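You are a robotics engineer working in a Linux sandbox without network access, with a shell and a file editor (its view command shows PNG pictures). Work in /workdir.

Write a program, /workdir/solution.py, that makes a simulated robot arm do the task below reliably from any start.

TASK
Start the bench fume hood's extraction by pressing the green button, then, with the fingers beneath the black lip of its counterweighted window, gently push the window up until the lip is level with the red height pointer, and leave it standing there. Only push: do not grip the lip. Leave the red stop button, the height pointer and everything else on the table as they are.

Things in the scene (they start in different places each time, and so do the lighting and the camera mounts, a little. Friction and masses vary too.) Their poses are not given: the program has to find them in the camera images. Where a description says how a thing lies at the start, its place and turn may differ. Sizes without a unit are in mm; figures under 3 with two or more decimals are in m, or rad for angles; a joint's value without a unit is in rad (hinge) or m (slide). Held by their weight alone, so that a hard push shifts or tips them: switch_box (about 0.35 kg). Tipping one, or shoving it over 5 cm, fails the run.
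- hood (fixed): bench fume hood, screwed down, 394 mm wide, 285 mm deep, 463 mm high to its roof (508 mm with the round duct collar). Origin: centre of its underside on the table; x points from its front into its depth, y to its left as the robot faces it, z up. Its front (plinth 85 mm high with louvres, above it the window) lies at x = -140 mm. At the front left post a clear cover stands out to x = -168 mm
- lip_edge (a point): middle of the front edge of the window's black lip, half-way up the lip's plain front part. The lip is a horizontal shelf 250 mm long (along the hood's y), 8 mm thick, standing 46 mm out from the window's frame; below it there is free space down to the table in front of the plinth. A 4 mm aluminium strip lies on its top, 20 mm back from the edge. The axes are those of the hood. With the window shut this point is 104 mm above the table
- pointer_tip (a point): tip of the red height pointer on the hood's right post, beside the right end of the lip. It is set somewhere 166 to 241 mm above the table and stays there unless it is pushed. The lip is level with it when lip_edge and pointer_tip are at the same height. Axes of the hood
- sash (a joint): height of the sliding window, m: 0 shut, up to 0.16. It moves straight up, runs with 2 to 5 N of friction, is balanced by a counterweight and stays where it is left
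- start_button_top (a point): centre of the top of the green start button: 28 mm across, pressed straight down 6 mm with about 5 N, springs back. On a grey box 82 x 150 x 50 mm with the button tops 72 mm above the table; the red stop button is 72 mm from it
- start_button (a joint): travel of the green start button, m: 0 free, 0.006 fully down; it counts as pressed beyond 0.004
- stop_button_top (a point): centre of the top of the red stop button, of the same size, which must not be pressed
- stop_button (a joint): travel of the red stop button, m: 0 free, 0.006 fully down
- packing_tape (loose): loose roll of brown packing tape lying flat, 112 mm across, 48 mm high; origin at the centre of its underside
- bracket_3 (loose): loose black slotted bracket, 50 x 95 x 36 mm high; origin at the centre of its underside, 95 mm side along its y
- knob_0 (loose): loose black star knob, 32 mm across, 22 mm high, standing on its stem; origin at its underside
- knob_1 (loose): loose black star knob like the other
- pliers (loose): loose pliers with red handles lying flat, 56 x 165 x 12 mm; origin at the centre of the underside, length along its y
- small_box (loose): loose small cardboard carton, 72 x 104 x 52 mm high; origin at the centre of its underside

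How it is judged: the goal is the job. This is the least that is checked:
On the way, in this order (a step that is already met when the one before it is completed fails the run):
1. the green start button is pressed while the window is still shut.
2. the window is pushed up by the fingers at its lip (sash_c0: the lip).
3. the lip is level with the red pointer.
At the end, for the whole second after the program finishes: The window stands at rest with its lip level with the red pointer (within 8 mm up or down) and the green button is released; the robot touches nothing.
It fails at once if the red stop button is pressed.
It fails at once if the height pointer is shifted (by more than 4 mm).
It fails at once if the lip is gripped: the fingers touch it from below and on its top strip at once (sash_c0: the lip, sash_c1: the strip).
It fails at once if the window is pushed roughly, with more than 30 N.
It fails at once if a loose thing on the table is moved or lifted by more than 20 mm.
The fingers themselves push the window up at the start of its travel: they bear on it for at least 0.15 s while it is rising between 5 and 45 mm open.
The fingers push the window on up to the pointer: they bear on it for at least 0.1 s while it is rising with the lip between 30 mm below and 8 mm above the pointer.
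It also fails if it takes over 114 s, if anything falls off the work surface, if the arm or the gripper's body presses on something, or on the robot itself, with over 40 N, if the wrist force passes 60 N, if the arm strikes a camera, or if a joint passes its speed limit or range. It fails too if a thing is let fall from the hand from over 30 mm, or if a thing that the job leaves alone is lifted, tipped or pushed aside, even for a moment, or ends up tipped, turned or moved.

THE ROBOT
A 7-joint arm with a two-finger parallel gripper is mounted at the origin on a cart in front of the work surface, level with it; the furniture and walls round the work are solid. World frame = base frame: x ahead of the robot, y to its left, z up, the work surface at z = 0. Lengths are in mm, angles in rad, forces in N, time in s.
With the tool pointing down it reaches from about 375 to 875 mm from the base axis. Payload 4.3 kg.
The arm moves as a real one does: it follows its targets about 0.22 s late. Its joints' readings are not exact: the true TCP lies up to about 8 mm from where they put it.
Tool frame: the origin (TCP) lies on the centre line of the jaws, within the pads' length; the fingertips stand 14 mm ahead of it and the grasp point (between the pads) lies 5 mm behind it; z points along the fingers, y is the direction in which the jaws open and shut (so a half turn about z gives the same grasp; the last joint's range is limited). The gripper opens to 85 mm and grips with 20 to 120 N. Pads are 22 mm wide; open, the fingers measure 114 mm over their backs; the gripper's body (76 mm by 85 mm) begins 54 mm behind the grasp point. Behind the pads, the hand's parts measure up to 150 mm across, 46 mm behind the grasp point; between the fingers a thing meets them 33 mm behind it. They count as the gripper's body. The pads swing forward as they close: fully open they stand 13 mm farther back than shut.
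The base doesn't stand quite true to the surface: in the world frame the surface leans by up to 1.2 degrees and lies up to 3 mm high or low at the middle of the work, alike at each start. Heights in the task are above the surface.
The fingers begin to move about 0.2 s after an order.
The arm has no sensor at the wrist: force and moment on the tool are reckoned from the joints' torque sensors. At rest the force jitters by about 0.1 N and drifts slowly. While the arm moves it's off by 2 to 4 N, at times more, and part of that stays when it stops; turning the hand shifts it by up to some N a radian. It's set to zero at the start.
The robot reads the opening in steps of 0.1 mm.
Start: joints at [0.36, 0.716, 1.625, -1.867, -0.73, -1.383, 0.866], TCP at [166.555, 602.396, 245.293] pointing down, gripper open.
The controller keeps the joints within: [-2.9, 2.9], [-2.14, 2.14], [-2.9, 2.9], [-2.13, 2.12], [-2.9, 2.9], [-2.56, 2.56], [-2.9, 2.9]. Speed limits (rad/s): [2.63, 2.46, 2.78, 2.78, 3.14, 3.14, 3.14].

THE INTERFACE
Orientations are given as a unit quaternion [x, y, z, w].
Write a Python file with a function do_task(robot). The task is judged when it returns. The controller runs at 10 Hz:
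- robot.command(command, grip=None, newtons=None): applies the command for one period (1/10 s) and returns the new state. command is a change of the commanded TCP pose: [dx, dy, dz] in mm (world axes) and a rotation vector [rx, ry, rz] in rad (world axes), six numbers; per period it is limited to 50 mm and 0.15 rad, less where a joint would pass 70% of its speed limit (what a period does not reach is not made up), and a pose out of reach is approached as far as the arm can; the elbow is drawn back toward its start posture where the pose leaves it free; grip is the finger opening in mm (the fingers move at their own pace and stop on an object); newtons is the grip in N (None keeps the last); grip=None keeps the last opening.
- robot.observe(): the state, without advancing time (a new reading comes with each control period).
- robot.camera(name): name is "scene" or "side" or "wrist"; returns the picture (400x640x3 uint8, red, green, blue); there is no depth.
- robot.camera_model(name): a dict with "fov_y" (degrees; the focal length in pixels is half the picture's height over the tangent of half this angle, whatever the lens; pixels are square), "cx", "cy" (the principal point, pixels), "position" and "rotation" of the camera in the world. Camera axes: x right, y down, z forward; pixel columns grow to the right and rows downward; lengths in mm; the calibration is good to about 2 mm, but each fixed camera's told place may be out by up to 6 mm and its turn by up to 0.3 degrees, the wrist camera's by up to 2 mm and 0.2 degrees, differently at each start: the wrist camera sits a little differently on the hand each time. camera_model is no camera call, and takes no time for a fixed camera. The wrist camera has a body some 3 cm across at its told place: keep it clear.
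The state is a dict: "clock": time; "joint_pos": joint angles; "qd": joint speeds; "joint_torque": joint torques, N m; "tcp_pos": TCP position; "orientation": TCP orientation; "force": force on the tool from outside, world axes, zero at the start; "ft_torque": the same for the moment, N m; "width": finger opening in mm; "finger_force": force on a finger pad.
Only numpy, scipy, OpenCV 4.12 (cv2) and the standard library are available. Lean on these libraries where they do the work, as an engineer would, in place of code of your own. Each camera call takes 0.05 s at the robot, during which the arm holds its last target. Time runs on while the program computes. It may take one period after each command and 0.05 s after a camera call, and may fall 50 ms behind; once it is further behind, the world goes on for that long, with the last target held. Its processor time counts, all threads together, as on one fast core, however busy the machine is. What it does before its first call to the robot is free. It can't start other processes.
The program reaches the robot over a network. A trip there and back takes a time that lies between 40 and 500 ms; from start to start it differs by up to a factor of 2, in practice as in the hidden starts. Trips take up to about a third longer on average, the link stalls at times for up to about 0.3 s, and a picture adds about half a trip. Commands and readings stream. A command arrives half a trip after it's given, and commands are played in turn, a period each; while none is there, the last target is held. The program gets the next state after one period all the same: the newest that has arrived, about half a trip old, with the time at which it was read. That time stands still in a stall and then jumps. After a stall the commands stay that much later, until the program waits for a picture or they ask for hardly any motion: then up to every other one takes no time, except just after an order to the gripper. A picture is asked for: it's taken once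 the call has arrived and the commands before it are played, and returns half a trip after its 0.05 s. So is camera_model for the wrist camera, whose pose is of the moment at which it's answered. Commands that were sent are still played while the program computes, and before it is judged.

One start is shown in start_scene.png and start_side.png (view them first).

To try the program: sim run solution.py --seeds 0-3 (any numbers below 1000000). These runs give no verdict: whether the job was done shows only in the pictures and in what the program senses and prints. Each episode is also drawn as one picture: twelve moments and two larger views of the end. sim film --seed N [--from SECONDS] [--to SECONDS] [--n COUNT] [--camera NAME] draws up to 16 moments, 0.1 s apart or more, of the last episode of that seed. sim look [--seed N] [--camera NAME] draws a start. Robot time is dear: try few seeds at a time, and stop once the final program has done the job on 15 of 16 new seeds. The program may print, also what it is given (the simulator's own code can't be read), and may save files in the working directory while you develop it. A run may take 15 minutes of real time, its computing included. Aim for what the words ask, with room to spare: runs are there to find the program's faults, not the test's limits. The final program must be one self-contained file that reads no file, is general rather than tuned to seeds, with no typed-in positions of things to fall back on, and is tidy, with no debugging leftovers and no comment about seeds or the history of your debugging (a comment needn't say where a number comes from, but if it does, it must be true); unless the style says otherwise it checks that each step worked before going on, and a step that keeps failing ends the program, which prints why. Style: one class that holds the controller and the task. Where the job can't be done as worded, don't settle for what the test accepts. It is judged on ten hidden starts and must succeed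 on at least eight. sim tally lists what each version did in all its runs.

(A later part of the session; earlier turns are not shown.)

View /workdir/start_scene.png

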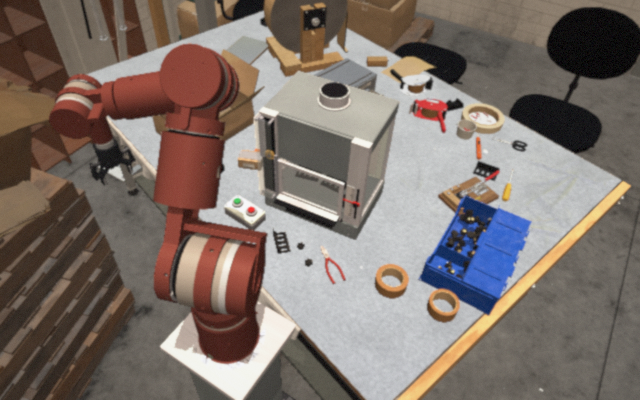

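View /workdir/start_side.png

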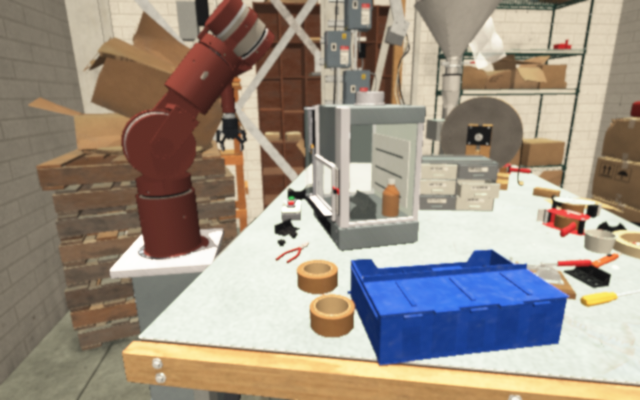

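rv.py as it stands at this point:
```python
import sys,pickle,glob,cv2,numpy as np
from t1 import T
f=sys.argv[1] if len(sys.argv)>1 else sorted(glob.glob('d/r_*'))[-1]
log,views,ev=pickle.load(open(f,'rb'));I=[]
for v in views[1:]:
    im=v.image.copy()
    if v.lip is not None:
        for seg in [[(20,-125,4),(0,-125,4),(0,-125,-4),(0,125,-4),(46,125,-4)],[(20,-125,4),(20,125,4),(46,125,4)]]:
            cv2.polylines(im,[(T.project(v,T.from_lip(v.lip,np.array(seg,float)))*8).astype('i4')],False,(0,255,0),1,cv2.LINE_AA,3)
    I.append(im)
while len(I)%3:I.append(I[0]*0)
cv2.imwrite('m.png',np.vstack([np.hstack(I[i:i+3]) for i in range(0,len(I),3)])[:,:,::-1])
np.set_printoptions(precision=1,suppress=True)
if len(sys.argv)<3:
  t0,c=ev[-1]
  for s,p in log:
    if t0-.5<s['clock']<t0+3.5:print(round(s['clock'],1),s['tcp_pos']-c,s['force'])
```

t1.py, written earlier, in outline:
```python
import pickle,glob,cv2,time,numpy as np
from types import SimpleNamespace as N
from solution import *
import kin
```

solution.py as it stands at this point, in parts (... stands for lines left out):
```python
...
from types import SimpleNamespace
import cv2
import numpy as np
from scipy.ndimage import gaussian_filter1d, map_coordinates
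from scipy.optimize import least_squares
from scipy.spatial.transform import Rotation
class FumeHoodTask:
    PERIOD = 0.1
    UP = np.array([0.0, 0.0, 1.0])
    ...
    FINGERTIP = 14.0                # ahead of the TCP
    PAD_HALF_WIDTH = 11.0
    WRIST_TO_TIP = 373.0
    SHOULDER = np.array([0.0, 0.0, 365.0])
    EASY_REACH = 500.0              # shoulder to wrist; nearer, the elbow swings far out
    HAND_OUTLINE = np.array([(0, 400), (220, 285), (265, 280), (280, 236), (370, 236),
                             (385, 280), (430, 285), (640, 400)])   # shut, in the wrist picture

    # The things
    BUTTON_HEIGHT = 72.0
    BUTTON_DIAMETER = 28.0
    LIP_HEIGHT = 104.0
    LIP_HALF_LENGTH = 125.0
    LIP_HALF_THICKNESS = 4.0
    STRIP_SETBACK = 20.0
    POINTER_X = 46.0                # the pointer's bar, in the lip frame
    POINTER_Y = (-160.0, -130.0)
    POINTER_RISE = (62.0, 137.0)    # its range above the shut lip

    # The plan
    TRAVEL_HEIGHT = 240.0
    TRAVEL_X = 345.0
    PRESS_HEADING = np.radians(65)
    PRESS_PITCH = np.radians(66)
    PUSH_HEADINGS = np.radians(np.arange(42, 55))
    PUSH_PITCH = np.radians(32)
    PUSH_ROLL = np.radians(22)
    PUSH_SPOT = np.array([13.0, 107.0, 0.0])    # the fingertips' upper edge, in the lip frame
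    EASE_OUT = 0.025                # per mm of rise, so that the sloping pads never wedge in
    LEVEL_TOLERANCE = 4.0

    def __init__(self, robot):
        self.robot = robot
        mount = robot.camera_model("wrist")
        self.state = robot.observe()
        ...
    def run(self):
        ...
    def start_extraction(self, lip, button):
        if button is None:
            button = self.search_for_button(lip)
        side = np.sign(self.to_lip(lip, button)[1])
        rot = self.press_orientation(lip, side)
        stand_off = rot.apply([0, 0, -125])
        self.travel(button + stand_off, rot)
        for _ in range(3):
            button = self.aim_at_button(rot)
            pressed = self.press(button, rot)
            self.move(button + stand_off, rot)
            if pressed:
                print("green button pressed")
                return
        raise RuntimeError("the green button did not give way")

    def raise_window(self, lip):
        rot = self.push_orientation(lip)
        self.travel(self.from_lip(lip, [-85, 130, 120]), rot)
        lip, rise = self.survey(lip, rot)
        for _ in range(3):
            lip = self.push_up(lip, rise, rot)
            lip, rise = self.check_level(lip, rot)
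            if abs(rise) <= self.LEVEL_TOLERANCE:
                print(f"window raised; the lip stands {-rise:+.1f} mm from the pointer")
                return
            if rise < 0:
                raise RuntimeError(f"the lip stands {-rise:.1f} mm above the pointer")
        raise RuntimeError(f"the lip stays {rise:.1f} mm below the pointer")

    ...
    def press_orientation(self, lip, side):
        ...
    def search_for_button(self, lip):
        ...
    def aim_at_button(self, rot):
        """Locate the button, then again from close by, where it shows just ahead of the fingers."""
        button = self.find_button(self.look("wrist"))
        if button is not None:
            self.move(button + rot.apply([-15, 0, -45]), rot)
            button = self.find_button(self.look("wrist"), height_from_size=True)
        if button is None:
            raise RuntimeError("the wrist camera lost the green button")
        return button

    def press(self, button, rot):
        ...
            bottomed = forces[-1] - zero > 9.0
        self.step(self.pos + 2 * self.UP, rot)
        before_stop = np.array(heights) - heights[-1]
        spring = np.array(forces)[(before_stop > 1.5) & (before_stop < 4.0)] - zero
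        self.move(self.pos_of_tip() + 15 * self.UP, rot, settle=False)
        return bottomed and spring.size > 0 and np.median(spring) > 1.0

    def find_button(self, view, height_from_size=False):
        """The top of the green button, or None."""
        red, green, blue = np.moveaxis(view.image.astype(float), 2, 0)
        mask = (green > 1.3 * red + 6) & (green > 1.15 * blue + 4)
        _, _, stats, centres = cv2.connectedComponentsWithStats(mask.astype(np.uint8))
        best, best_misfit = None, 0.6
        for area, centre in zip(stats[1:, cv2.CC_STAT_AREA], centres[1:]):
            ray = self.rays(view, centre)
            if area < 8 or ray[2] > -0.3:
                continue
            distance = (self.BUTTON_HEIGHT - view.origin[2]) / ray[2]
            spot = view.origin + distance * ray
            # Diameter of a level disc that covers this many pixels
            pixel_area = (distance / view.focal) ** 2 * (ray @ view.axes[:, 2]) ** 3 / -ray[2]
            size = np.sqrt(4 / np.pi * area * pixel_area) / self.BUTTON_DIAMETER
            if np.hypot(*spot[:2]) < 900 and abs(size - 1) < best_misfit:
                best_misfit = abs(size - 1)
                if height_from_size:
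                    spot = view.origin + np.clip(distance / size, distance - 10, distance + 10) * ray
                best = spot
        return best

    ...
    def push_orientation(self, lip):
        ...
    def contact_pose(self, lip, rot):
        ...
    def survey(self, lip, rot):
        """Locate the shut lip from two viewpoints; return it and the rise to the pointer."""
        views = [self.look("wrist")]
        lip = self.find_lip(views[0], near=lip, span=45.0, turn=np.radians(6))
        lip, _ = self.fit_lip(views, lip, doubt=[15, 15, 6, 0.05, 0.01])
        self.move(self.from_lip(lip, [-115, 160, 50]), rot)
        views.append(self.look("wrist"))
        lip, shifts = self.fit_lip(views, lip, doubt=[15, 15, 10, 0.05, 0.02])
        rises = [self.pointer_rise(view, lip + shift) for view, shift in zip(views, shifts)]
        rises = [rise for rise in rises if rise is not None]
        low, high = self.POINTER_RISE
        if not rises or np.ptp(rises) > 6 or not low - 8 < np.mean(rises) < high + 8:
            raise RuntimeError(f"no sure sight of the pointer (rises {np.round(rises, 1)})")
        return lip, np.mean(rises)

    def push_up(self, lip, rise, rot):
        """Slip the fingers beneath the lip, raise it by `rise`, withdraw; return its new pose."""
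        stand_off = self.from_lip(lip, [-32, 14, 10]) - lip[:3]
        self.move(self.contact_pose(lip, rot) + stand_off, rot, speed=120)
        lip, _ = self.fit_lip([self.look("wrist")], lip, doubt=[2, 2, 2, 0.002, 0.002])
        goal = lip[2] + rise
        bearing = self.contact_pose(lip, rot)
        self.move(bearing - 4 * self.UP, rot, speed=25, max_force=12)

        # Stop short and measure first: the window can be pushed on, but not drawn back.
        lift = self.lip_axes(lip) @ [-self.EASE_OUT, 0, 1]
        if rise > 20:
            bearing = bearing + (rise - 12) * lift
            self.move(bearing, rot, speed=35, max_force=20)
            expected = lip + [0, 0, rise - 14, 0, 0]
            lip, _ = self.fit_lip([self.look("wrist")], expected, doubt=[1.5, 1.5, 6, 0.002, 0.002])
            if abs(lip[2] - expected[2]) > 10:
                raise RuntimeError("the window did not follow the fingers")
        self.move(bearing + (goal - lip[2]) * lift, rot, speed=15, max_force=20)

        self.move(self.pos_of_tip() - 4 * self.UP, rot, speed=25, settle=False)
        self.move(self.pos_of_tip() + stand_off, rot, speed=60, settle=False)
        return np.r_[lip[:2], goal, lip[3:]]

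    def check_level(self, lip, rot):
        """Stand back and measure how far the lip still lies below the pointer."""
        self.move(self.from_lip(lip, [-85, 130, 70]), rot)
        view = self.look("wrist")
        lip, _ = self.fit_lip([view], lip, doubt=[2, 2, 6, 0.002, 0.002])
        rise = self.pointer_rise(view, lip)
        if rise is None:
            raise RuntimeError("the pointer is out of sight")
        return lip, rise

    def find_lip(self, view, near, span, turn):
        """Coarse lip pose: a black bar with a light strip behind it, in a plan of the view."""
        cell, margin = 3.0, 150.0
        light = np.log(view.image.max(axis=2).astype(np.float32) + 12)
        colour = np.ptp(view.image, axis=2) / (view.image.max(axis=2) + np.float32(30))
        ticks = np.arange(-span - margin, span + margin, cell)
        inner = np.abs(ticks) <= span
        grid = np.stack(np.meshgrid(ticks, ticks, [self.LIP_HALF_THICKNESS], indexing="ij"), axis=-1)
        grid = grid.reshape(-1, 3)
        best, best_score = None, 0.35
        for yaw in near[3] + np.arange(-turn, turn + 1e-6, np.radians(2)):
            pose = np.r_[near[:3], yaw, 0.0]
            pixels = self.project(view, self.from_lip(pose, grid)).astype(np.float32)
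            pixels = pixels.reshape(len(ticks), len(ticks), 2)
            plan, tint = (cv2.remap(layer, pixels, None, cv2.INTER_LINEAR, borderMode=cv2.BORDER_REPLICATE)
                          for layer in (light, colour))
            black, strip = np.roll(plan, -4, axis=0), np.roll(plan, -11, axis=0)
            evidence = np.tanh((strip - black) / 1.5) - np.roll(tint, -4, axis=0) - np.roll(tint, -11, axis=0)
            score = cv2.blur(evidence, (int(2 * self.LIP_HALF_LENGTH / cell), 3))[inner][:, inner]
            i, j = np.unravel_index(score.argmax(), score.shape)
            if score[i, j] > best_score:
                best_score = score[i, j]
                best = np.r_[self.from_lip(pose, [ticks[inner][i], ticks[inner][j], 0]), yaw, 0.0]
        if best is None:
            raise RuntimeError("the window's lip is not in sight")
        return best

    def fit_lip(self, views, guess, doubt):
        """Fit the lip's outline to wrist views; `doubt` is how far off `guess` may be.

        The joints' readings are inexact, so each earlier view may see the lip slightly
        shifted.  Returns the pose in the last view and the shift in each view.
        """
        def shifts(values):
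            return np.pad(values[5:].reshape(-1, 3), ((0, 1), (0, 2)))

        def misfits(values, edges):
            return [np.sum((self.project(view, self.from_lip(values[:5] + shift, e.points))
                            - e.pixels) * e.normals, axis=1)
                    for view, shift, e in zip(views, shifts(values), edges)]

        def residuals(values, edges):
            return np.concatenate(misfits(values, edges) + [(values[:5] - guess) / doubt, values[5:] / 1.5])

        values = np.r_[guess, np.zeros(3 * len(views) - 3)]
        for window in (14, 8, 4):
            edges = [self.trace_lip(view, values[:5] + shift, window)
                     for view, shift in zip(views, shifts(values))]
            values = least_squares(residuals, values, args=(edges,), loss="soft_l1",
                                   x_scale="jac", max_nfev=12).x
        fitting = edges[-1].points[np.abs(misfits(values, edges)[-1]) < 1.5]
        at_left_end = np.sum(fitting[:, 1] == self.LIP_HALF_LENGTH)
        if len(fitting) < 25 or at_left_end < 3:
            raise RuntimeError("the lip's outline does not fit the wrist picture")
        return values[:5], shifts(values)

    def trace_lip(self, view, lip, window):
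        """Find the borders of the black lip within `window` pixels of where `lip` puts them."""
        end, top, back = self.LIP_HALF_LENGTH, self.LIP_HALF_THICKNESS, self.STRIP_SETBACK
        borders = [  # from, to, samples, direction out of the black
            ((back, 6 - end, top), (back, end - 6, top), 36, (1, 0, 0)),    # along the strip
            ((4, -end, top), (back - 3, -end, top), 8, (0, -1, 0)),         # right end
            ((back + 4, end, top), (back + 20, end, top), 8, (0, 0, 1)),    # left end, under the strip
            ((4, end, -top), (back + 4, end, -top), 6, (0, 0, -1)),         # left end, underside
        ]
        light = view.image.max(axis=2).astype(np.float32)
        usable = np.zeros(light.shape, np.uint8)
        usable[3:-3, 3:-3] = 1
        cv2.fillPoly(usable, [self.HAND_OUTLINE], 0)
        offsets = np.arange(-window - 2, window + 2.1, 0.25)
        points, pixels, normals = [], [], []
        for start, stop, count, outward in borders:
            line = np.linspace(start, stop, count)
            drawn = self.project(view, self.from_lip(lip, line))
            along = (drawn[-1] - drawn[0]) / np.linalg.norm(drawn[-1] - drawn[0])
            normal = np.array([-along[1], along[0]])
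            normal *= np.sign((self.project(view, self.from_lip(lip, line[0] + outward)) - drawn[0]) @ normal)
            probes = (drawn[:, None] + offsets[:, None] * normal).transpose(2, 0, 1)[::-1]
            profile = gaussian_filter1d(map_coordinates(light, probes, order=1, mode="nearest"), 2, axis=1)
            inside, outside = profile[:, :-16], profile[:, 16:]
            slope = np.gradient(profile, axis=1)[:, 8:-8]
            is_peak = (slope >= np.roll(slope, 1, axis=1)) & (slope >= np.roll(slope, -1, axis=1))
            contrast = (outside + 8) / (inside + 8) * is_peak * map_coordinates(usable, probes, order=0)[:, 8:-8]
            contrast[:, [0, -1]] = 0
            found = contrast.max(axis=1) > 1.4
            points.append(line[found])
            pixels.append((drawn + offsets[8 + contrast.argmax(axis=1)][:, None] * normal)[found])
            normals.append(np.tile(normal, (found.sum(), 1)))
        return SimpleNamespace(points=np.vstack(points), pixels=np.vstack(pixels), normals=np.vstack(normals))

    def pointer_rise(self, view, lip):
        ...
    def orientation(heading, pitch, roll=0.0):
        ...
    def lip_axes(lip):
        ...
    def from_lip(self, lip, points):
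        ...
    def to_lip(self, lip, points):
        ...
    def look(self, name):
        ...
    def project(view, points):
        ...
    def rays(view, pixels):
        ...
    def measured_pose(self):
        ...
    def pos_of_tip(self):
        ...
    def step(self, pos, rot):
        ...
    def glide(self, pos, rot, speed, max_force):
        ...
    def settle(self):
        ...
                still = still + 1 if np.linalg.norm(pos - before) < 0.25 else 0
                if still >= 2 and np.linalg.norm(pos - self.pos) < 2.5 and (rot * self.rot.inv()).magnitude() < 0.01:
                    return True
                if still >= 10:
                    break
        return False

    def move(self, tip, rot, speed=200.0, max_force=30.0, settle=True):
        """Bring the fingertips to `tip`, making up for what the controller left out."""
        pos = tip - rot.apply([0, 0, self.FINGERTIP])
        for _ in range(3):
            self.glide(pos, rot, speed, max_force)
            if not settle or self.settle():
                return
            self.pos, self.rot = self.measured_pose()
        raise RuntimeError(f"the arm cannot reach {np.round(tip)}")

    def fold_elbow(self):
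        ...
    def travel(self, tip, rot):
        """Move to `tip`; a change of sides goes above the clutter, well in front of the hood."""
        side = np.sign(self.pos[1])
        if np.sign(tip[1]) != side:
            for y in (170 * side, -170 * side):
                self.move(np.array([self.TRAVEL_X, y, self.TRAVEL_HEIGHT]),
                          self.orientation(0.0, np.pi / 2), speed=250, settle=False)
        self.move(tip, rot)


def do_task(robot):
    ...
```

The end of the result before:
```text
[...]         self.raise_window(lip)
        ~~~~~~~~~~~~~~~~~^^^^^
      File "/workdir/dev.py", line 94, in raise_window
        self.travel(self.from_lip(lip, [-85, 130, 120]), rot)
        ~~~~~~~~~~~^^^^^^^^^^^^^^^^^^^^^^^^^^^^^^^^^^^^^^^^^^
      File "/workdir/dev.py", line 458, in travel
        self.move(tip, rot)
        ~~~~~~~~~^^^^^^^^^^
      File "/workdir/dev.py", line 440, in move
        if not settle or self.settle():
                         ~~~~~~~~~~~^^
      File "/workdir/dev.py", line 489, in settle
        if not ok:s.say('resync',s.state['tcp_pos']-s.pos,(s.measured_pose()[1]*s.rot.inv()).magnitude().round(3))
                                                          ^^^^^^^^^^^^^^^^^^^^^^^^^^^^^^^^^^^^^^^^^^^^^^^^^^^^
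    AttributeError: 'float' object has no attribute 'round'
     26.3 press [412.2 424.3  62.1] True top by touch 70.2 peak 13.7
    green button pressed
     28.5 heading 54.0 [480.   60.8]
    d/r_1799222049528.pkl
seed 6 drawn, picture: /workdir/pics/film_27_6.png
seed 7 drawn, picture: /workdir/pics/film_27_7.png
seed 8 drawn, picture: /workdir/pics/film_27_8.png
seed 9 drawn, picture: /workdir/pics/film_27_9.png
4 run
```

```bash
cd /workdir; sed -i 's/(s.measured_pose()\[1\]\*s.rot.inv()).magnitude().round(3)/round((s.measured_pose()[1]*s.rot.inv()).magnitude(),3)/' wrap.txt; python3 rv.py d/r_1799222159444.pkl x; cat > tail.py <<'E'
import sys,pickle,numpy as np
np.set_printoptions(precision=2,suppress=True,linewidth=170)
log,views,ev=pickle.load(open(sys.argv[1],'rb'));a,b=float(sys.argv[2]),float(sys.argv[3]);k=int(sys.argv[4])
for s,p in log[::k]:
    if a<s['clock']<b:print(round(s['clock'],1),p.round(1),(s['tcp_pos']-p).round(1),s['force'].round(1),s['joint_pos'],np.abs(s['qd']).max().round(2))
E
python3 tail.py d/r_1799222159444.pkl 45 70 4; python3 tail.py d/r_1799222030753.pkl 23.5 30 2
```

View /workdir/m.png

```text
45.1 [488.3 159.5  80.2] [-8.3  2.4  3.6] [-1.3 10.  -6.8] [ 1.55  1.4  -0.78 -1.96 -0.34 -0.39  1.94] 0.06
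45.5 [493.  158.1  78.4] [-5.4  1.8  2.9] [-2.4 10.1 -7.5] [ 1.53  1.41 -0.78 -1.95 -0.37 -0.38  1.96] 0.07
45.9 [494.2 157.7  77.9] [-1.6  0.6  1. ] [-2.2  9.9 -6.6] [ 1.52  1.41 -0.78 -1.95 -0.4  -0.37  1.98] 0.06
46.3 [494.2 157.7  77.9] [ 0.5  0.8 -0.6] [-0.9 10.2 -7.4] [ 1.51  1.41 -0.78 -1.95 -0.42 -0.37  2.  ] 0.05
46.7 [494.2 157.7  77.9] [ 0.7  2.1 -0.1] [-0.2 10.9 -7.3] [ 1.51  1.4  -0.77 -1.96 -0.44 -0.37  2.01] 0.04
47.1 [494.2 157.7  78. ] [ 0.3  1.  -0.2] [-0.1 11.2 -7.3] [ 1.51  1.4  -0.77 -1.96 -0.45 -0.37  2.03] 0.04
47.5 [494.1 157.7  80.2] [ 0.1  0.5 -1.9] [-0.1 11.6 -7.6] [ 1.51  1.39 -0.76 -1.96 -0.47 -0.37  2.04] 0.03
47.9 [494.  157.6  85.1] [ 0.1  0.3 -4.8] [-0.3 11.8 -7.6] [ 1.5   1.39 -0.76 -1.97 -0.48 -0.37  2.05] 0.03
48.3 [493.8 157.5  92.5] [-0.   0.5 -8.2] [ -0.3  11.3 -11. ] [ 1.5   1.37 -0.76 -1.97 -0.49 -0.38  2.05] 0.03
48.7 [493.6 157.3 102.2] [ -0.7   0.7 -12.1] [ -0.3  11.3 -11.5] [ 1.5   1.36 -0.76 -1.98 -0.5  -0.38  2.04] 0.04
49.1 [493.4 157.1 113.6] [  0.3   0.3 -13.1] [ -7.6  16.6 -11.5] [ 1.5   1.34 -0.77 -1.98 -0.5  -0.39  2.03] 0.05
49.5 [493.1 156.9 126.2] [  0.7  -0.5 -14.4] [ -4.3  17.2 -11.3] [ 1.5   1.31 -0.77 -1.98 -0.5  -0.41  2.02] 0.06
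49.9 [492.8 156.6 139.4] [  1.1  -1.6 -15.2] [ -3.4  16.9 -11.2] [ 1.5   1.29 -0.78 -1.99 -0.51 -0.42  2.  ] 0.07
50.3 [492.5 156.4 152.6] [  0.6  -1.  -14.4] [ -0.7  11.1 -11.5] [ 1.51  1.26 -0.79 -1.99 -0.51 -0.44  1.99] 0.07
50.7 [492.2 156.2 165.2] [  0.3   0.3 -13.8] [ -0.1   9.3 -10.7] [ 1.51  1.23 -0.8  -2.   -0.52 -0.45  1.97] 0.07
51.1 [492.  156.  176.6] [  0.3   0.6 -12.6] [ -0.2   9.3 -11.9] [ 1.52  1.21 -0.8  -2.   -0.52 -0.47  1.95] 0.06
51.5 [491.8 155.8 186.2] [  0.3   0.6 -10.9] [  0.   11.5 -11.6] [ 1.52  1.18 -0.81 -2.   -0.52 -0.49  1.94] 0.06
51.9 [491.6 155.6 193.7] [ 0.2  0.5 -8.3] [  0.4  12.6 -10.7] [ 1.52  1.16 -0.81 -2.   -0.52 -0.5   1.93] 0.05
52.3 [491.5 155.6 198.6] [ 0.1  0.3 -5.6] [  0.5  12.4 -11.3] [ 1.52  1.14 -0.82 -2.   -0.53 -0.51  1.92] 0.03
52.7 [491.4 155.5 200.8] [-0.1 -0.  -2.4] [ -0.2  13.3 -10.2] [ 1.52  1.13 -0.82 -2.   -0.53 -0.52  1.91] 0.02
53.1 [491.4 155.5 200.8] [-0.2 -0.2  0. ] [  0.8  13.4 -10.4] [ 1.53  1.13 -0.82 -2.   -0.53 -0.52  1.9 ] 0.01
53.9 [491.4 155.5 201.5] [-0.2 -0.2 -0.3] [  0.9  13.4 -10.7] [ 1.53  1.13 -0.82 -2.   -0.53 -0.52  1.9 ] 0.0
54.3 [491.3 155.4 205.3] [-0.2 -0.3 -3.6] [  1.2  13.7 -11. ] [ 1.53  1.13 -0.82 -2.   -0.53 -0.53  1.9 ] 0.01
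54.7 [491.3 155.4 207.7] [-0.3 -0.3 -2.5] [  1.   13.3 -11.7] [ 1.53  1.12 -0.82 -2.   -0.53 -0.53  1.9 ] 0.02
55.1 [491.3 155.4 207.7] [-0.2 -0.2  0.3] [ -1.5  10.4 -10.9] [ 1.53  1.11 -0.83 -2.   -0.53 -0.54  1.89] 0.0
55.5 [491.3 155.4 206.3] [-0.1 -0.1  1.8] [ -2.7   9.5 -10.8] [ 1.53  1.11 -0.83 -2.   -0.53 -0.54  1.89] 0.0
55.9 [490.7 155.6 203.9] [ 0.5 -0.3  4.3] [ -2.6   9.4 -10.8] [ 1.53  1.11 -0.83 -2.   -0.53 -0.54  1.89] 0.0
56.3 [478.9 159.  207.5] [12.7 -3.5 -1.5] [ 0.4 11.4 -7.5] [ 1.53  1.12 -0.83 -2.   -0.53 -0.53  1.9 ] 0.01
56.7 [462.7 163.7 212.4] [19.6 -1.8 -5.5] [ 2.  10.7 -8.1] [ 1.55  1.11 -0.82 -2.   -0.52 -0.55  1.9 ] 0.1
57.1 [456.6 165.2 215.8] [ 8.2 -1.1 -3.6] [ 1.5  9.6 -7.7] [ 1.59  1.09 -0.82 -2.02 -0.5  -0.58  1.9 ] 0.08
57.5 [432.2 167.1 254.7] [ 24.7  -1.9 -39. ] [ 1.4  9.1 -9.4] [ 1.61  1.08 -0.81 -2.02 -0.5  -0.6   1.9 ] 0.08
57.9 [402.8 169.4 301.5] [ 32.5  -1.9 -51.6] [-0.2 10.1 -9.3] [ 1.67  1.   -0.83 -2.04 -0.48 -0.68  1.87] 0.32
58.3 [398.1 169.7 309.1] [  7.1  -0.8 -12.4] [ 0.3  9.5 -8.4] [ 1.76  0.89 -0.87 -2.04 -0.46 -0.8   1.83] 0.23
58.7 [398.1 169.7 309.1] [ 0.2 -0.7 -0.6] [-0.1 10.1 -8.6] [ 1.79  0.87 -0.88 -2.03 -0.46 -0.84  1.81] 0.01
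59.1 [398.1 169.7 309.1] [-0.1 -0.2  0.3] [ 0.6 10.3 -8.8] [ 1.79  0.87 -0.88 -2.03 -0.46 -0.84  1.81] 0.0
59.9 [402.7 169.7 302.2] [-4.5  0.6  7.3] [ 0.6  9.9 -8.7] [ 1.79  0.87 -0.88 -2.03 -0.46 -0.84  1.81] 0.0
60.3 [420.6 169.7 275.8] [-18.7   1.1  29.7] [ 0.6 10.8 -7.1] [ 1.78  0.88 -0.88 -2.03 -0.46 -0.83  1.82] 0.14
60.7 [443.  169.6 242.9] [-23.4   0.9  35.6] [-1.4  9.9 -8.2] [ 1.72  0.94 -0.85 -2.03 -0.47 -0.76  1.84] 0.21
61.1 [458.1 169.6 220.6] [-18.   -2.4  25.4] [-0.4 10.6 -6.9] [ 1.65  1.01 -0.83 -2.03 -0.49 -0.67  1.87] 0.18
61.5 [460.2 169.6 217.5] [-3.5 -0.1  5.6] [-0.8 11.1 -6.5] [ 1.61  1.06 -0.81 -2.01 -0.49 -0.62  1.89] 0.08
61.9 [460.2 169.6 217.5] [-0.3  0.5  0.9] [-1.3  9.8 -7.3] [ 1.6   1.07 -0.81 -2.01 -0.5  -0.61  1.9 ] 0.0
62.7 [461.7 169.3 217.2] [-1.5  0.5  0.7] [-1.2  9.8 -7.6] [ 1.6   1.07 -0.81 -2.01 -0.5  -0.61  1.9 ] 0.0
63.1 [467.7 168.1 216. ] [-6.3  1.7  1.4] [-1.  10.1 -7.2] [ 1.6   1.07 -0.81 -2.01 -0.5  -0.61  1.9 ] 0.02
63.5 [476.1 166.4 214.4] [-9.5  2.5  1.3] [-0.  10.1 -6.9] [ 1.59  1.08 -0.81 -2.   -0.5  -0.6   1.89] 0.04
63.9 [483.7 164.9 212.9] [-8.8  2.2  1.5] [-1.1  9.5 -7.1] [ 1.57  1.09 -0.81 -2.   -0.51 -0.59  1.89] 0.05
64.3 [487.5 164.1 212.1] [-4.8  1.2  1.2] [-1.   9.4 -6.5] [ 1.55  1.09 -0.82 -1.99 -0.52 -0.58  1.89] 0.04
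64.7 [487.7 164.1 212.1] [-0.8  0.3  0.3] [-6.2 11.1 -7.1] [ 1.54  1.1  -0.82 -1.99 -0.52 -0.57  1.89] 0.01
65.1 [487.7 164.1 212.2] [-0.4  0.2  0. ] [-9.  11.4 -6.8] [ 1.54  1.1  -0.82 -1.98 -0.52 -0.57  1.89] 0.0
65.5 [487.7 164.  215.4] [-0.3  0.3 -3.1] [-9.2 11.3 -6.9] [ 1.54  1.1  -0.82 -1.98 -0.52 -0.57  1.89] 0.0
65.9 [487.6 164.  220.1] [ 0.   0.3 -7.3] [-16.4  11.8  -8.5] [ 1.54  1.1  -0.82 -1.98 -0.52 -0.57  1.88] 0.01
66.3 [487.6 164.  222.4] [ 0.2  0.3 -5.6] [-21.9  14.8  -8.8] [ 1.54  1.09 -0.82 -1.98 -0.52 -0.57  1.88] 0.02
66.7 [487.6 164.  222.4] [ 0.4  0.2 -3.2] [-23.3  16.5  -9.3] [ 1.54  1.08 -0.82 -1.98 -0.52 -0.58  1.87] 0.0
67.1 [487.6 164.  222.4] [ 0.4  0.2 -3. ] [-23.3  16.6  -9. ] [ 1.54  1.08 -0.82 -1.98 -0.52 -0.58  1.87] 0.0
67.5 [487.6 164.  222.4] [ 0.4  0.2 -3. ] [-23.3  16.5  -9. ] [ 1.54  1.08 -0.82 -1.98 -0.52 -0.58  1.87] 0.0
23.6 [457.4 334.  189. ] [-1.5  1.6 -0.2] [-4.9 -3.4 -1.6] [ 0.37  0.6   0.81 -1.83 -0.72 -1.32  2.73] 0.03
23.9 [457.4 334.  189. ] [-0.6  0.7  0.1] [-4.3 -3.2 -1.8] [ 0.36  0.6   0.82 -1.83 -0.72 -1.32  2.74] 0.02
24.1 [457.4 334.  189. ] [-0.5  0.8  0.4] [-5.  -3.3 -2. ] [ 0.36  0.6   0.82 -1.83 -0.72 -1.33  2.74] 0.02
24.2 [455.7 329.1 190.3] [ 2.2  6.1 -0.3] [-5.  -3.  -1.7] [ 0.36  0.6   0.82 -1.83 -0.73 -1.33  2.74] 0.02
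24.4 [450.6 314.9 194. ] [ 7.7 20.5 -3.6] [-5.1 -2.9 -1.8] [ 0.35  0.6   0.83 -1.83 -0.73 -1.33  2.74] 0.01
24.6 [442.8 293.2 199.6] [14.5 38.8 -9.4] [-5.6 -2.  -0.6] [ 0.35  0.6   0.83 -1.84 -0.73 -1.33  2.74] 0.07
24.9 [433.2 266.6 206.6] [ 21.   51.4 -14. ] [-3.1 -2.8  1.1] [ 0.36  0.59  0.83 -1.87 -0.75 -1.36  2.73] 0.18
25.1 [423.  238.2 213.9] [ 23.   63.  -16.2] [-5.2 -3.2  1.6] [ 0.38  0.58  0.83 -1.92 -0.79 -1.39  2.71] 0.3
25.3 [413.5 211.6 220.8] [ 23.   66.2 -17. ] [-4.  -1.8  2.3] [ 0.4   0.57  0.84 -1.98 -0.83 -1.43  2.69] 0.39
25.4 [405.7 189.9 226.5] [ 20.4  64.7 -16.4] [-3.5 -2.1  3.7] [ 0.43  0.56  0.82 -2.06 -0.87 -1.46  2.66] 0.4
25.6 [400.6 175.7 230.1] [ 16.3  51.8 -14.3] [-4.6 -2.9  1.2] [ 0.56  0.55  0.68 -2.12 -0.89 -1.43  2.6 ] 1.39
25.8 [398.8 170.8 231.4] [11.5 32.4 -6.5] [-4.  -1.8  1.2] [ 0.84  0.55  0.33 -2.12 -0.9  -1.33  2.5 ] 1.66
26.1 [398.8 170.8 231.4] [ 5.6 17.5 -0.5] [-4.8 -1.6  1.4] [ 1.09  0.6   0.04 -2.12 -0.89 -1.23  2.42] 1.1
26.3 [398.8 170.8 231.4] [2.4 8.6 2.6] [-5.6 -1.   0. ] [ 1.23  0.64 -0.12 -2.12 -0.87 -1.17  2.37] 0.38
26.5 [398.8 170.8 231.4] [1.2 7.2 1.3] [-5.1 -0.5  0.8] [ 1.25  0.65 -0.15 -2.12 -0.86 -1.15  2.36] 0.06
26.6 [398.8 170.8 231.4] [1.7 4.6 0.7] [-4.2 -1.4  0.7] [ 1.25  0.65 -0.16 -2.12 -0.86 -1.14  2.36] 0.04
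26.9 [398.8 170.8 231.4] [1.9 2.9 0.3] [-3.7 -1.   0.3] [ 1.25  0.66 -0.16 -2.12 -0.86 -1.14  2.36] 0.01
27.1 [398.8 170.8 231.4] [1.4 3.6 0.1] [-3.5 -1.5  0.5] [ 1.26  0.66 -0.16 -2.12 -0.86 -1.14  2.36] 0.01
27.3 [398.8 170.8 231.4] [1.4 3.7 0.2] [-3.5 -1.6  0.6] [ 1.26  0.66 -0.16 -2.12 -0.86 -1.14  2.36] 0.0
27.4 [398.8 170.8 231.4] [1.4 3.7 0.2] [-3.6 -1.5  0.5] [ 1.26  0.66 -0.16 -2.12 -0.86 -1.14  2.36] 0.0
27.6 [398.8 170.8 231.4] [1.4 3.7 0.2] [-3.6 -1.6  0.6] [ 1.26  0.66 -0.16 -2.12 -0.86 -1.14  2.36] 0.0
27.9 [398.8 170.8 231.4] [1.4 3.7 0.2] [-3.5 -1.6  0.6] [ 1.26  0.66 -0.16 -2.12 -0.86 -1.14  2.36] 0.0
28.0 [398.8 170.8 231.4] [1.3 3.6 0.1] [-3.4 -1.7  0.5] [ 1.26  0.66 -0.16 -2.12 -0.86 -1.14  2.36] 0.0
```

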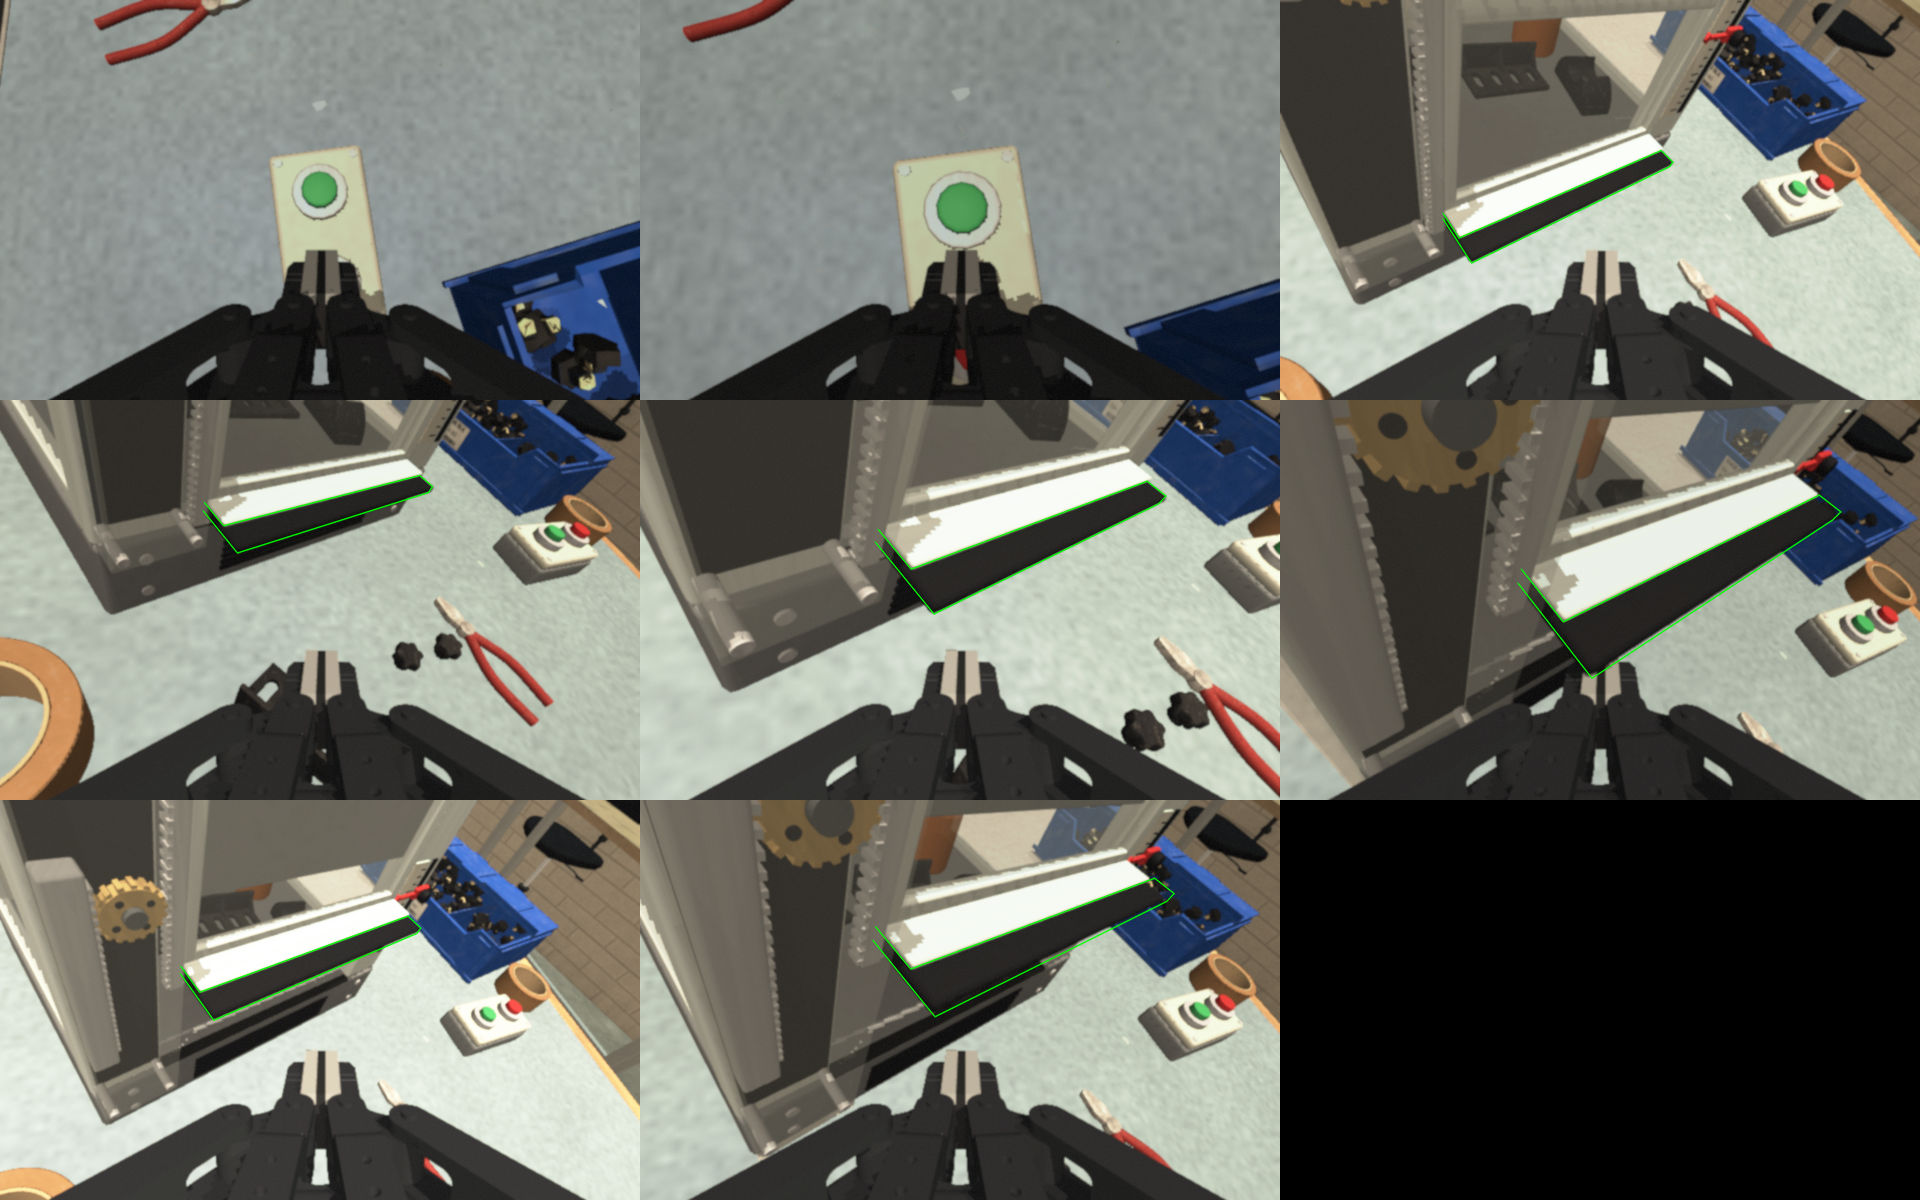

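```bash
cd /workdir; cat > cal.py <<'E'
from t1 import *
from scipy.optimize import least_squares
sets=[]
for f in ['d/r_1799221891265.pkl','d/r_1799222107958.pkl','d/r_1799222159444.pkl']:
    vs=[v for v in pickle.load(open(f,'rb'))[1] if v.lip is not None][:3];sets.append((vs,[T.trace_lip(v,v.lip,4) for v in vs],vs[-1].lip))
def res(x,show=False):
    g=x[:4];k=4;out=[]
    for vs,es,l0 in sets:
        l=x[k:k+5];k+=5
        for v,e in zip(vs,es):
            sh=x[k:k+3];k+=3;P=e.points.copy()
            kind=np.where(P[:,1]==-125,0,np.where(P[:,1]==125,np.where(P[:,2]>0,1,2),3))
            for i in range(3):P[kind==i,1]+=g[i]
            r=((T.project(v,T.from_lip(l+np.r_[sh,0,0],P))-e.pixels)*e.normals).sum(1);out+=[r/.5,sh/.7]
            if show:print(sh,[round(float(np.median(r[kind==i])),2) if (kind==i).any() else None for i in range(4)])
        if show:print(l[:3],np.degrees(l[3:]))
    return np.concatenate(out+[[g[2]*10,g[3]]])
x0=np.r_[np.zeros(4),np.concatenate([np.r_[s[2],np.zeros(9)] for s in sets])]
r=least_squares(res,x0,loss='soft_l1',x_scale='jac');print(r.x[:4]);res(r.x,True)
v=sets[2][0][2];w=pickle.load(open('d/r_1799221891265.pkl','rb'))[1][6]
z=lambda v,x,y:cv2.resize(v.image[y:y+130,x:x+150,::-1],None,fx=5,fy=5,interpolation=cv2.INTER_CUBIC).astype(float)**.55*12
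cv2.imwrite('m.png',np.vstack([np.hstack([z(v,220,110),z(v,420,30)]),np.hstack([z(w,230,170),z(w,490,80)])]))
E
python3 cal.py 2>&1 | grep -v WARN
```

View /workdir/m.png

```text
[ 2.95 -1.27 -0.    0.  ]
[-0.3   2.97 -0.04] [-0.08, 0.06, -0.0, 0.03]
[ 0.43 -0.51 -0.68] [0.11, 0.09, 0.44, -0.0]
[-0.09 -0.29  0.82] [-0.03, 0.06, 0.23, 0.0]
[541.22  25.7  100.4 ] [-10.73   0.35]
[-0.27  1.21  0.05] [-0.05, 0.04, -0.08, 0.02]
[-0.04 -0.2  -0.54] [0.06, 0.06, 0.19, 0.02]
[ 0.32 -0.51  0.44] [0.04, -0.02, -0.13, -0.02]
[505.09  75.41 102.1 ] [-2.57  0.52]
[-0.07  1.16  0.61] [-0.13, -0.06, -0.19, 0.01]
[-0.05 -0.17 -0.73] [0.07, 0.11, -0.03, 0.0]
[ 0.12 -0.56  0.04] [0.05, 0.11, -0.16, 0.03]
[508.29  42.67 100.09] [7.04 0.74]
```

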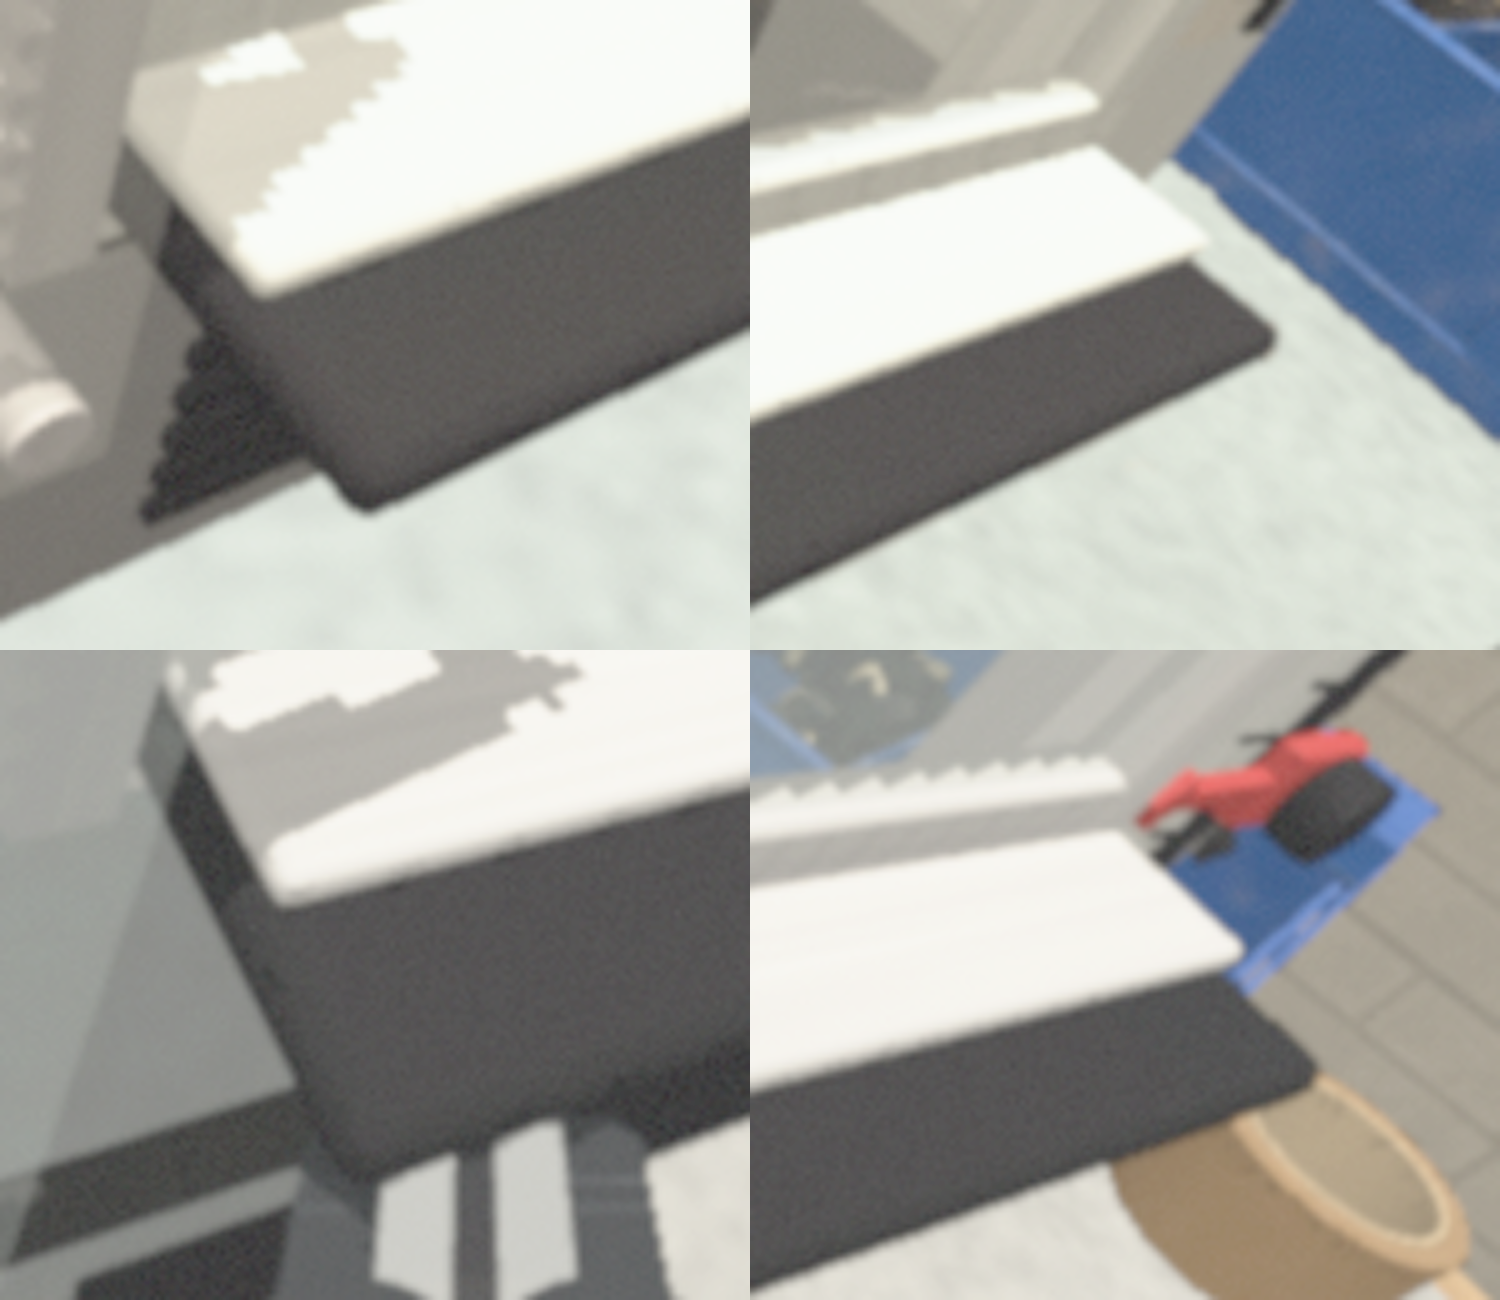

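```bash
cd /workdir; python3 - <<'E'
s=open('solution.py').read()
def rep(a,b):
    global s
    assert s.count(a)==1,a
    s=s.replace(a,b)
def between(a,b,new):
    global s
    i=s.index(a);j=s.index(b,i);s=s[:i]+new+s[j:]
rep(', height_from_size=True','');rep(', height_from_size=False','')
between("                best_misfit = abs(size - 1)\n","        return best\n","                best, best_misfit = spot, abs(size - 1)\n")
rep("    STRIP_SETBACK = 20.0\n","    LIP_ROUNDING = 2.3              # shortens the outline seen at either end\n    STRIP_SETBACK = 20.0\n")
rep("[-85, 130, 120]","[-85, 130, 140]");rep("[-115, 160, 50]","[-110, 160, 30]")
rep("EASE_OUT = 0.025 ","EASE_OUT = 0.03  ");rep("[13.0, 107.0, 0.0]","[14.0, 106.0, 0.0]")
between("    def push_up(","    def find_lip(",'''    def push_up(self, lip, rise, rot):
        """Slip the fingers beneath the lip, raise it by `rise`, withdraw; return its new pose."""
        stand_off = self.lip_axes(lip) @ [-33, 14, 10]
        lift = self.lip_axes(lip) @ [-self.EASE_OUT, 0, 1]
        self.move(self.contact_pose(lip, rot) + stand_off, rot, speed=120)
        lip, _ = self.fit_lip([self.look("wrist")], lip, doubt=[1, 1, 2, 0.002, 0.002])
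        bearing = self.contact_pose(lip, rot)
        try:
            self.move(bearing - 4 * self.UP, rot, speed=25, max_force=12, tries=1)
            # Stop short and measure first: the window can be pushed on, but not drawn back.
            if rise > 20:
                bearing = bearing + (rise - 10) * lift
                self.move(bearing, rot, speed=35, max_force=20, tries=1)
                lip, rise = self.measure_rest(lip, rise, raised=rise - 13)
            self.move(bearing + rise * lift, rot, speed=15, max_force=20, tries=1)
        finally:
            self.move(self.pos_of_tip() + 0.15 * stand_off - 4 * self.UP, rot, speed=30, settle=False)
            self.move(self.pos_of_tip() + stand_off, rot, speed=60, settle=False)
        return lip + [0, 0, rise, 0, 0]

    def measure_rest(self, lip, rise, raised):
        """With the lip about `raised` of `rise` higher, return its pose and the rise still due."""
        view = self.look("wrist")
        now, _ = self.fit_lip([view], lip + [0, 0, raised, 0, 0], doubt=[1, 1, 5, 0.002, 0.002])
        rests = [rise - (now[2] - lip[2]), self.pointer_rise(view, now)]
        rest = np.mean([rest for rest in rests if rest is not None])
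        if abs(rest - (rise - raised)) > 10:
            raise RuntimeError("the window did not follow the fingers")
        return now, rest

    def check_level(self, lip, rot):
        """Stand back and measure how far the lip still lies below the pointer."""
        self.move(self.from_lip(lip, [-90, 125, 90]), rot)
        view = self.look("wrist")
        lip, _ = self.fit_lip([view], lip, doubt=[1, 1, 5, 0.002, 0.002])
        rise = self.pointer_rise(view, lip)
        if rise is None:
            raise RuntimeError("the pointer is out of sight")
        return lip, rise

''')
between("        def residuals(values, edges):","        fitting =",'''        def residuals(values, edges, spread):
            # Stray edges lose their weight; the guess and the shifts keep theirs.
            misfit = np.concatenate(misfits(values, edges))
            misfit = misfit / np.sqrt(1 + (misfit / spread) ** 2)
            return np.r_[misfit, (values[:5] - guess) / doubt, values[5:] / 1.2]

        values = np.r_[guess, np.zeros(3 * len(views) - 3)]
        for window, spread in ((14, 6.0), (8, 2.0), (4, 1.0)):
            edges = [self.trace_lip(view, values[:5] + shift, window)
                     for view, shift in zip(views, shifts(values))]
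            values = least_squares(residuals, values, args=(edges, spread), x_scale="jac", max_nfev=12).x
''')
rep("fitting[:, 1] == self.LIP_HALF_LENGTH)","fitting[:, 1] > self.LIP_HALF_LENGTH - 4)")
between("        end, top, back = ","        light = view.image.max(axis=2).astype(np.float32)\n        usable",'''        end, top, back = self.LIP_HALF_LENGTH - self.LIP_ROUNDING, self.LIP_HALF_THICKNESS, self.STRIP_SETBACK
        flank = end + self.LIP_ROUNDING / 2
        borders = [  # from, to, samples, direction out of the black
            ((back, 4 - end, top), (back, end - 4, top), 36, (1, 0, 0)),    # along the strip
            ((4, -end, top), (back - 3, -end, top), 8, (0, -1, 0)),         # right end
            ((back + 3, end, top), (back + 15, end, top), 8, (0, 0, 1)),    # left end, under the strip
            ((4, flank, -top), (back + 4, flank, -top), 6, (0, 0, -1)),     # left end, underside
        ]
''')
rep("max_force=30.0, settle=True):","max_force=30.0, settle=True, tries=3):")
rep("        for _ in range(3):\n            self.glide","        for _ in range(tries):\n            self.glide")
rep("        self.move(tip, rot)\n\n\ndef","        self.move(tip, rot, speed=150)\n\n\ndef")
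open('solution.py','w').write(s)
E
cat > t2.py <<'E'
from t1 import *
import sys
for f in sys.argv[1:]:
    vs=[v for v in pickle.load(open(f,'rb'))[1] if v.lip is not None];print(f)
    l=T.find_lip(vs[0],vs[0].lip+[8,8,5,.02,0],45,np.radians(6));l,_=T.fit_lip(vs[:1],l,[15,15,6,.05,.01]);print(l)
    l,sh=T.fit_lip(vs[:2],l,[15,15,10,.05,.02]);r=T.pointer_rise(vs[0],l+sh[0]);print(l,sh[0],r)
    l,_=T.fit_lip(vs[2:3],l,[1,1,2,.002,.002]);print(l)
    n,_=T.fit_lip(vs[3:4],l+[0,0,r-13,0,0],[1,1,5,.002,.002]);print(n,'rest',r-n[2]+l[2],T.pointer_rise(vs[3],n))
    for v in vs[4:]:
        n,_=T.fit_lip([v],np.r_[n[:2],l[2]+r,n[3:]],[1,1,5,.002,.002]);print(n,'rest',r-n[2]+l[2],T.pointer_rise(v,n))
E
python3 t2.py d/r_1799221891265.pkl d/r_1799222107958.pkl d/r_1799222159444.pkl
```

```text
d/r_1799221891265.pkl
[541.24  29.52 100.11  -0.19   0.  ]
[539.98  29.12 102.01  -0.18   0.01] [0.16 1.38 0.16 0.   0.  ] 123.2525771345536
[540.13  28.4  103.13  -0.18   0.01]
[539.77  28.63 215.99  -0.18   0.02] rest 10.399362534267041 12.589726106917269
[539.65  29.58 227.86  -0.18   0.01] rest -1.4755971789176527 0.6027070193351278
d/r_1799222107958.pkl
[505.35  77.29 101.33  -0.05   0.  ]
[504.52  76.81 102.17  -0.04   0.01] [0.15 0.96 0.33 0.   0.  ] 137.18862336313475
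[505.14  76.3  102.96  -0.04   0.01]
[504.75  76.89 229.24  -0.04   0.01] rest 10.90577733949408 12.487866337910802
[504.29  77.75 241.49  -0.04   0.01] rest -1.34625716548598 -0.12989648423757671
d/r_1799222159444.pkl
[508.87  44.35  99.31   0.12   0.  ]
[507.47  44.1  100.08   0.12   0.01] [0.41 0.85 1.02 0.   0.  ] 128.55880671369346
[507.85  43.63 100.69   0.12   0.01]
[507.96  43.98 219.38   0.12   0.01] rest 9.860510457486072 12.298288170854043
[507.11  44.85 226.41   0.12   0.01] rest 2.8333474188848413 5.490063240007174
[507.51  44.44 226.37   0.12   0.01] rest 2.8782323985333846 5.603759871772965
```

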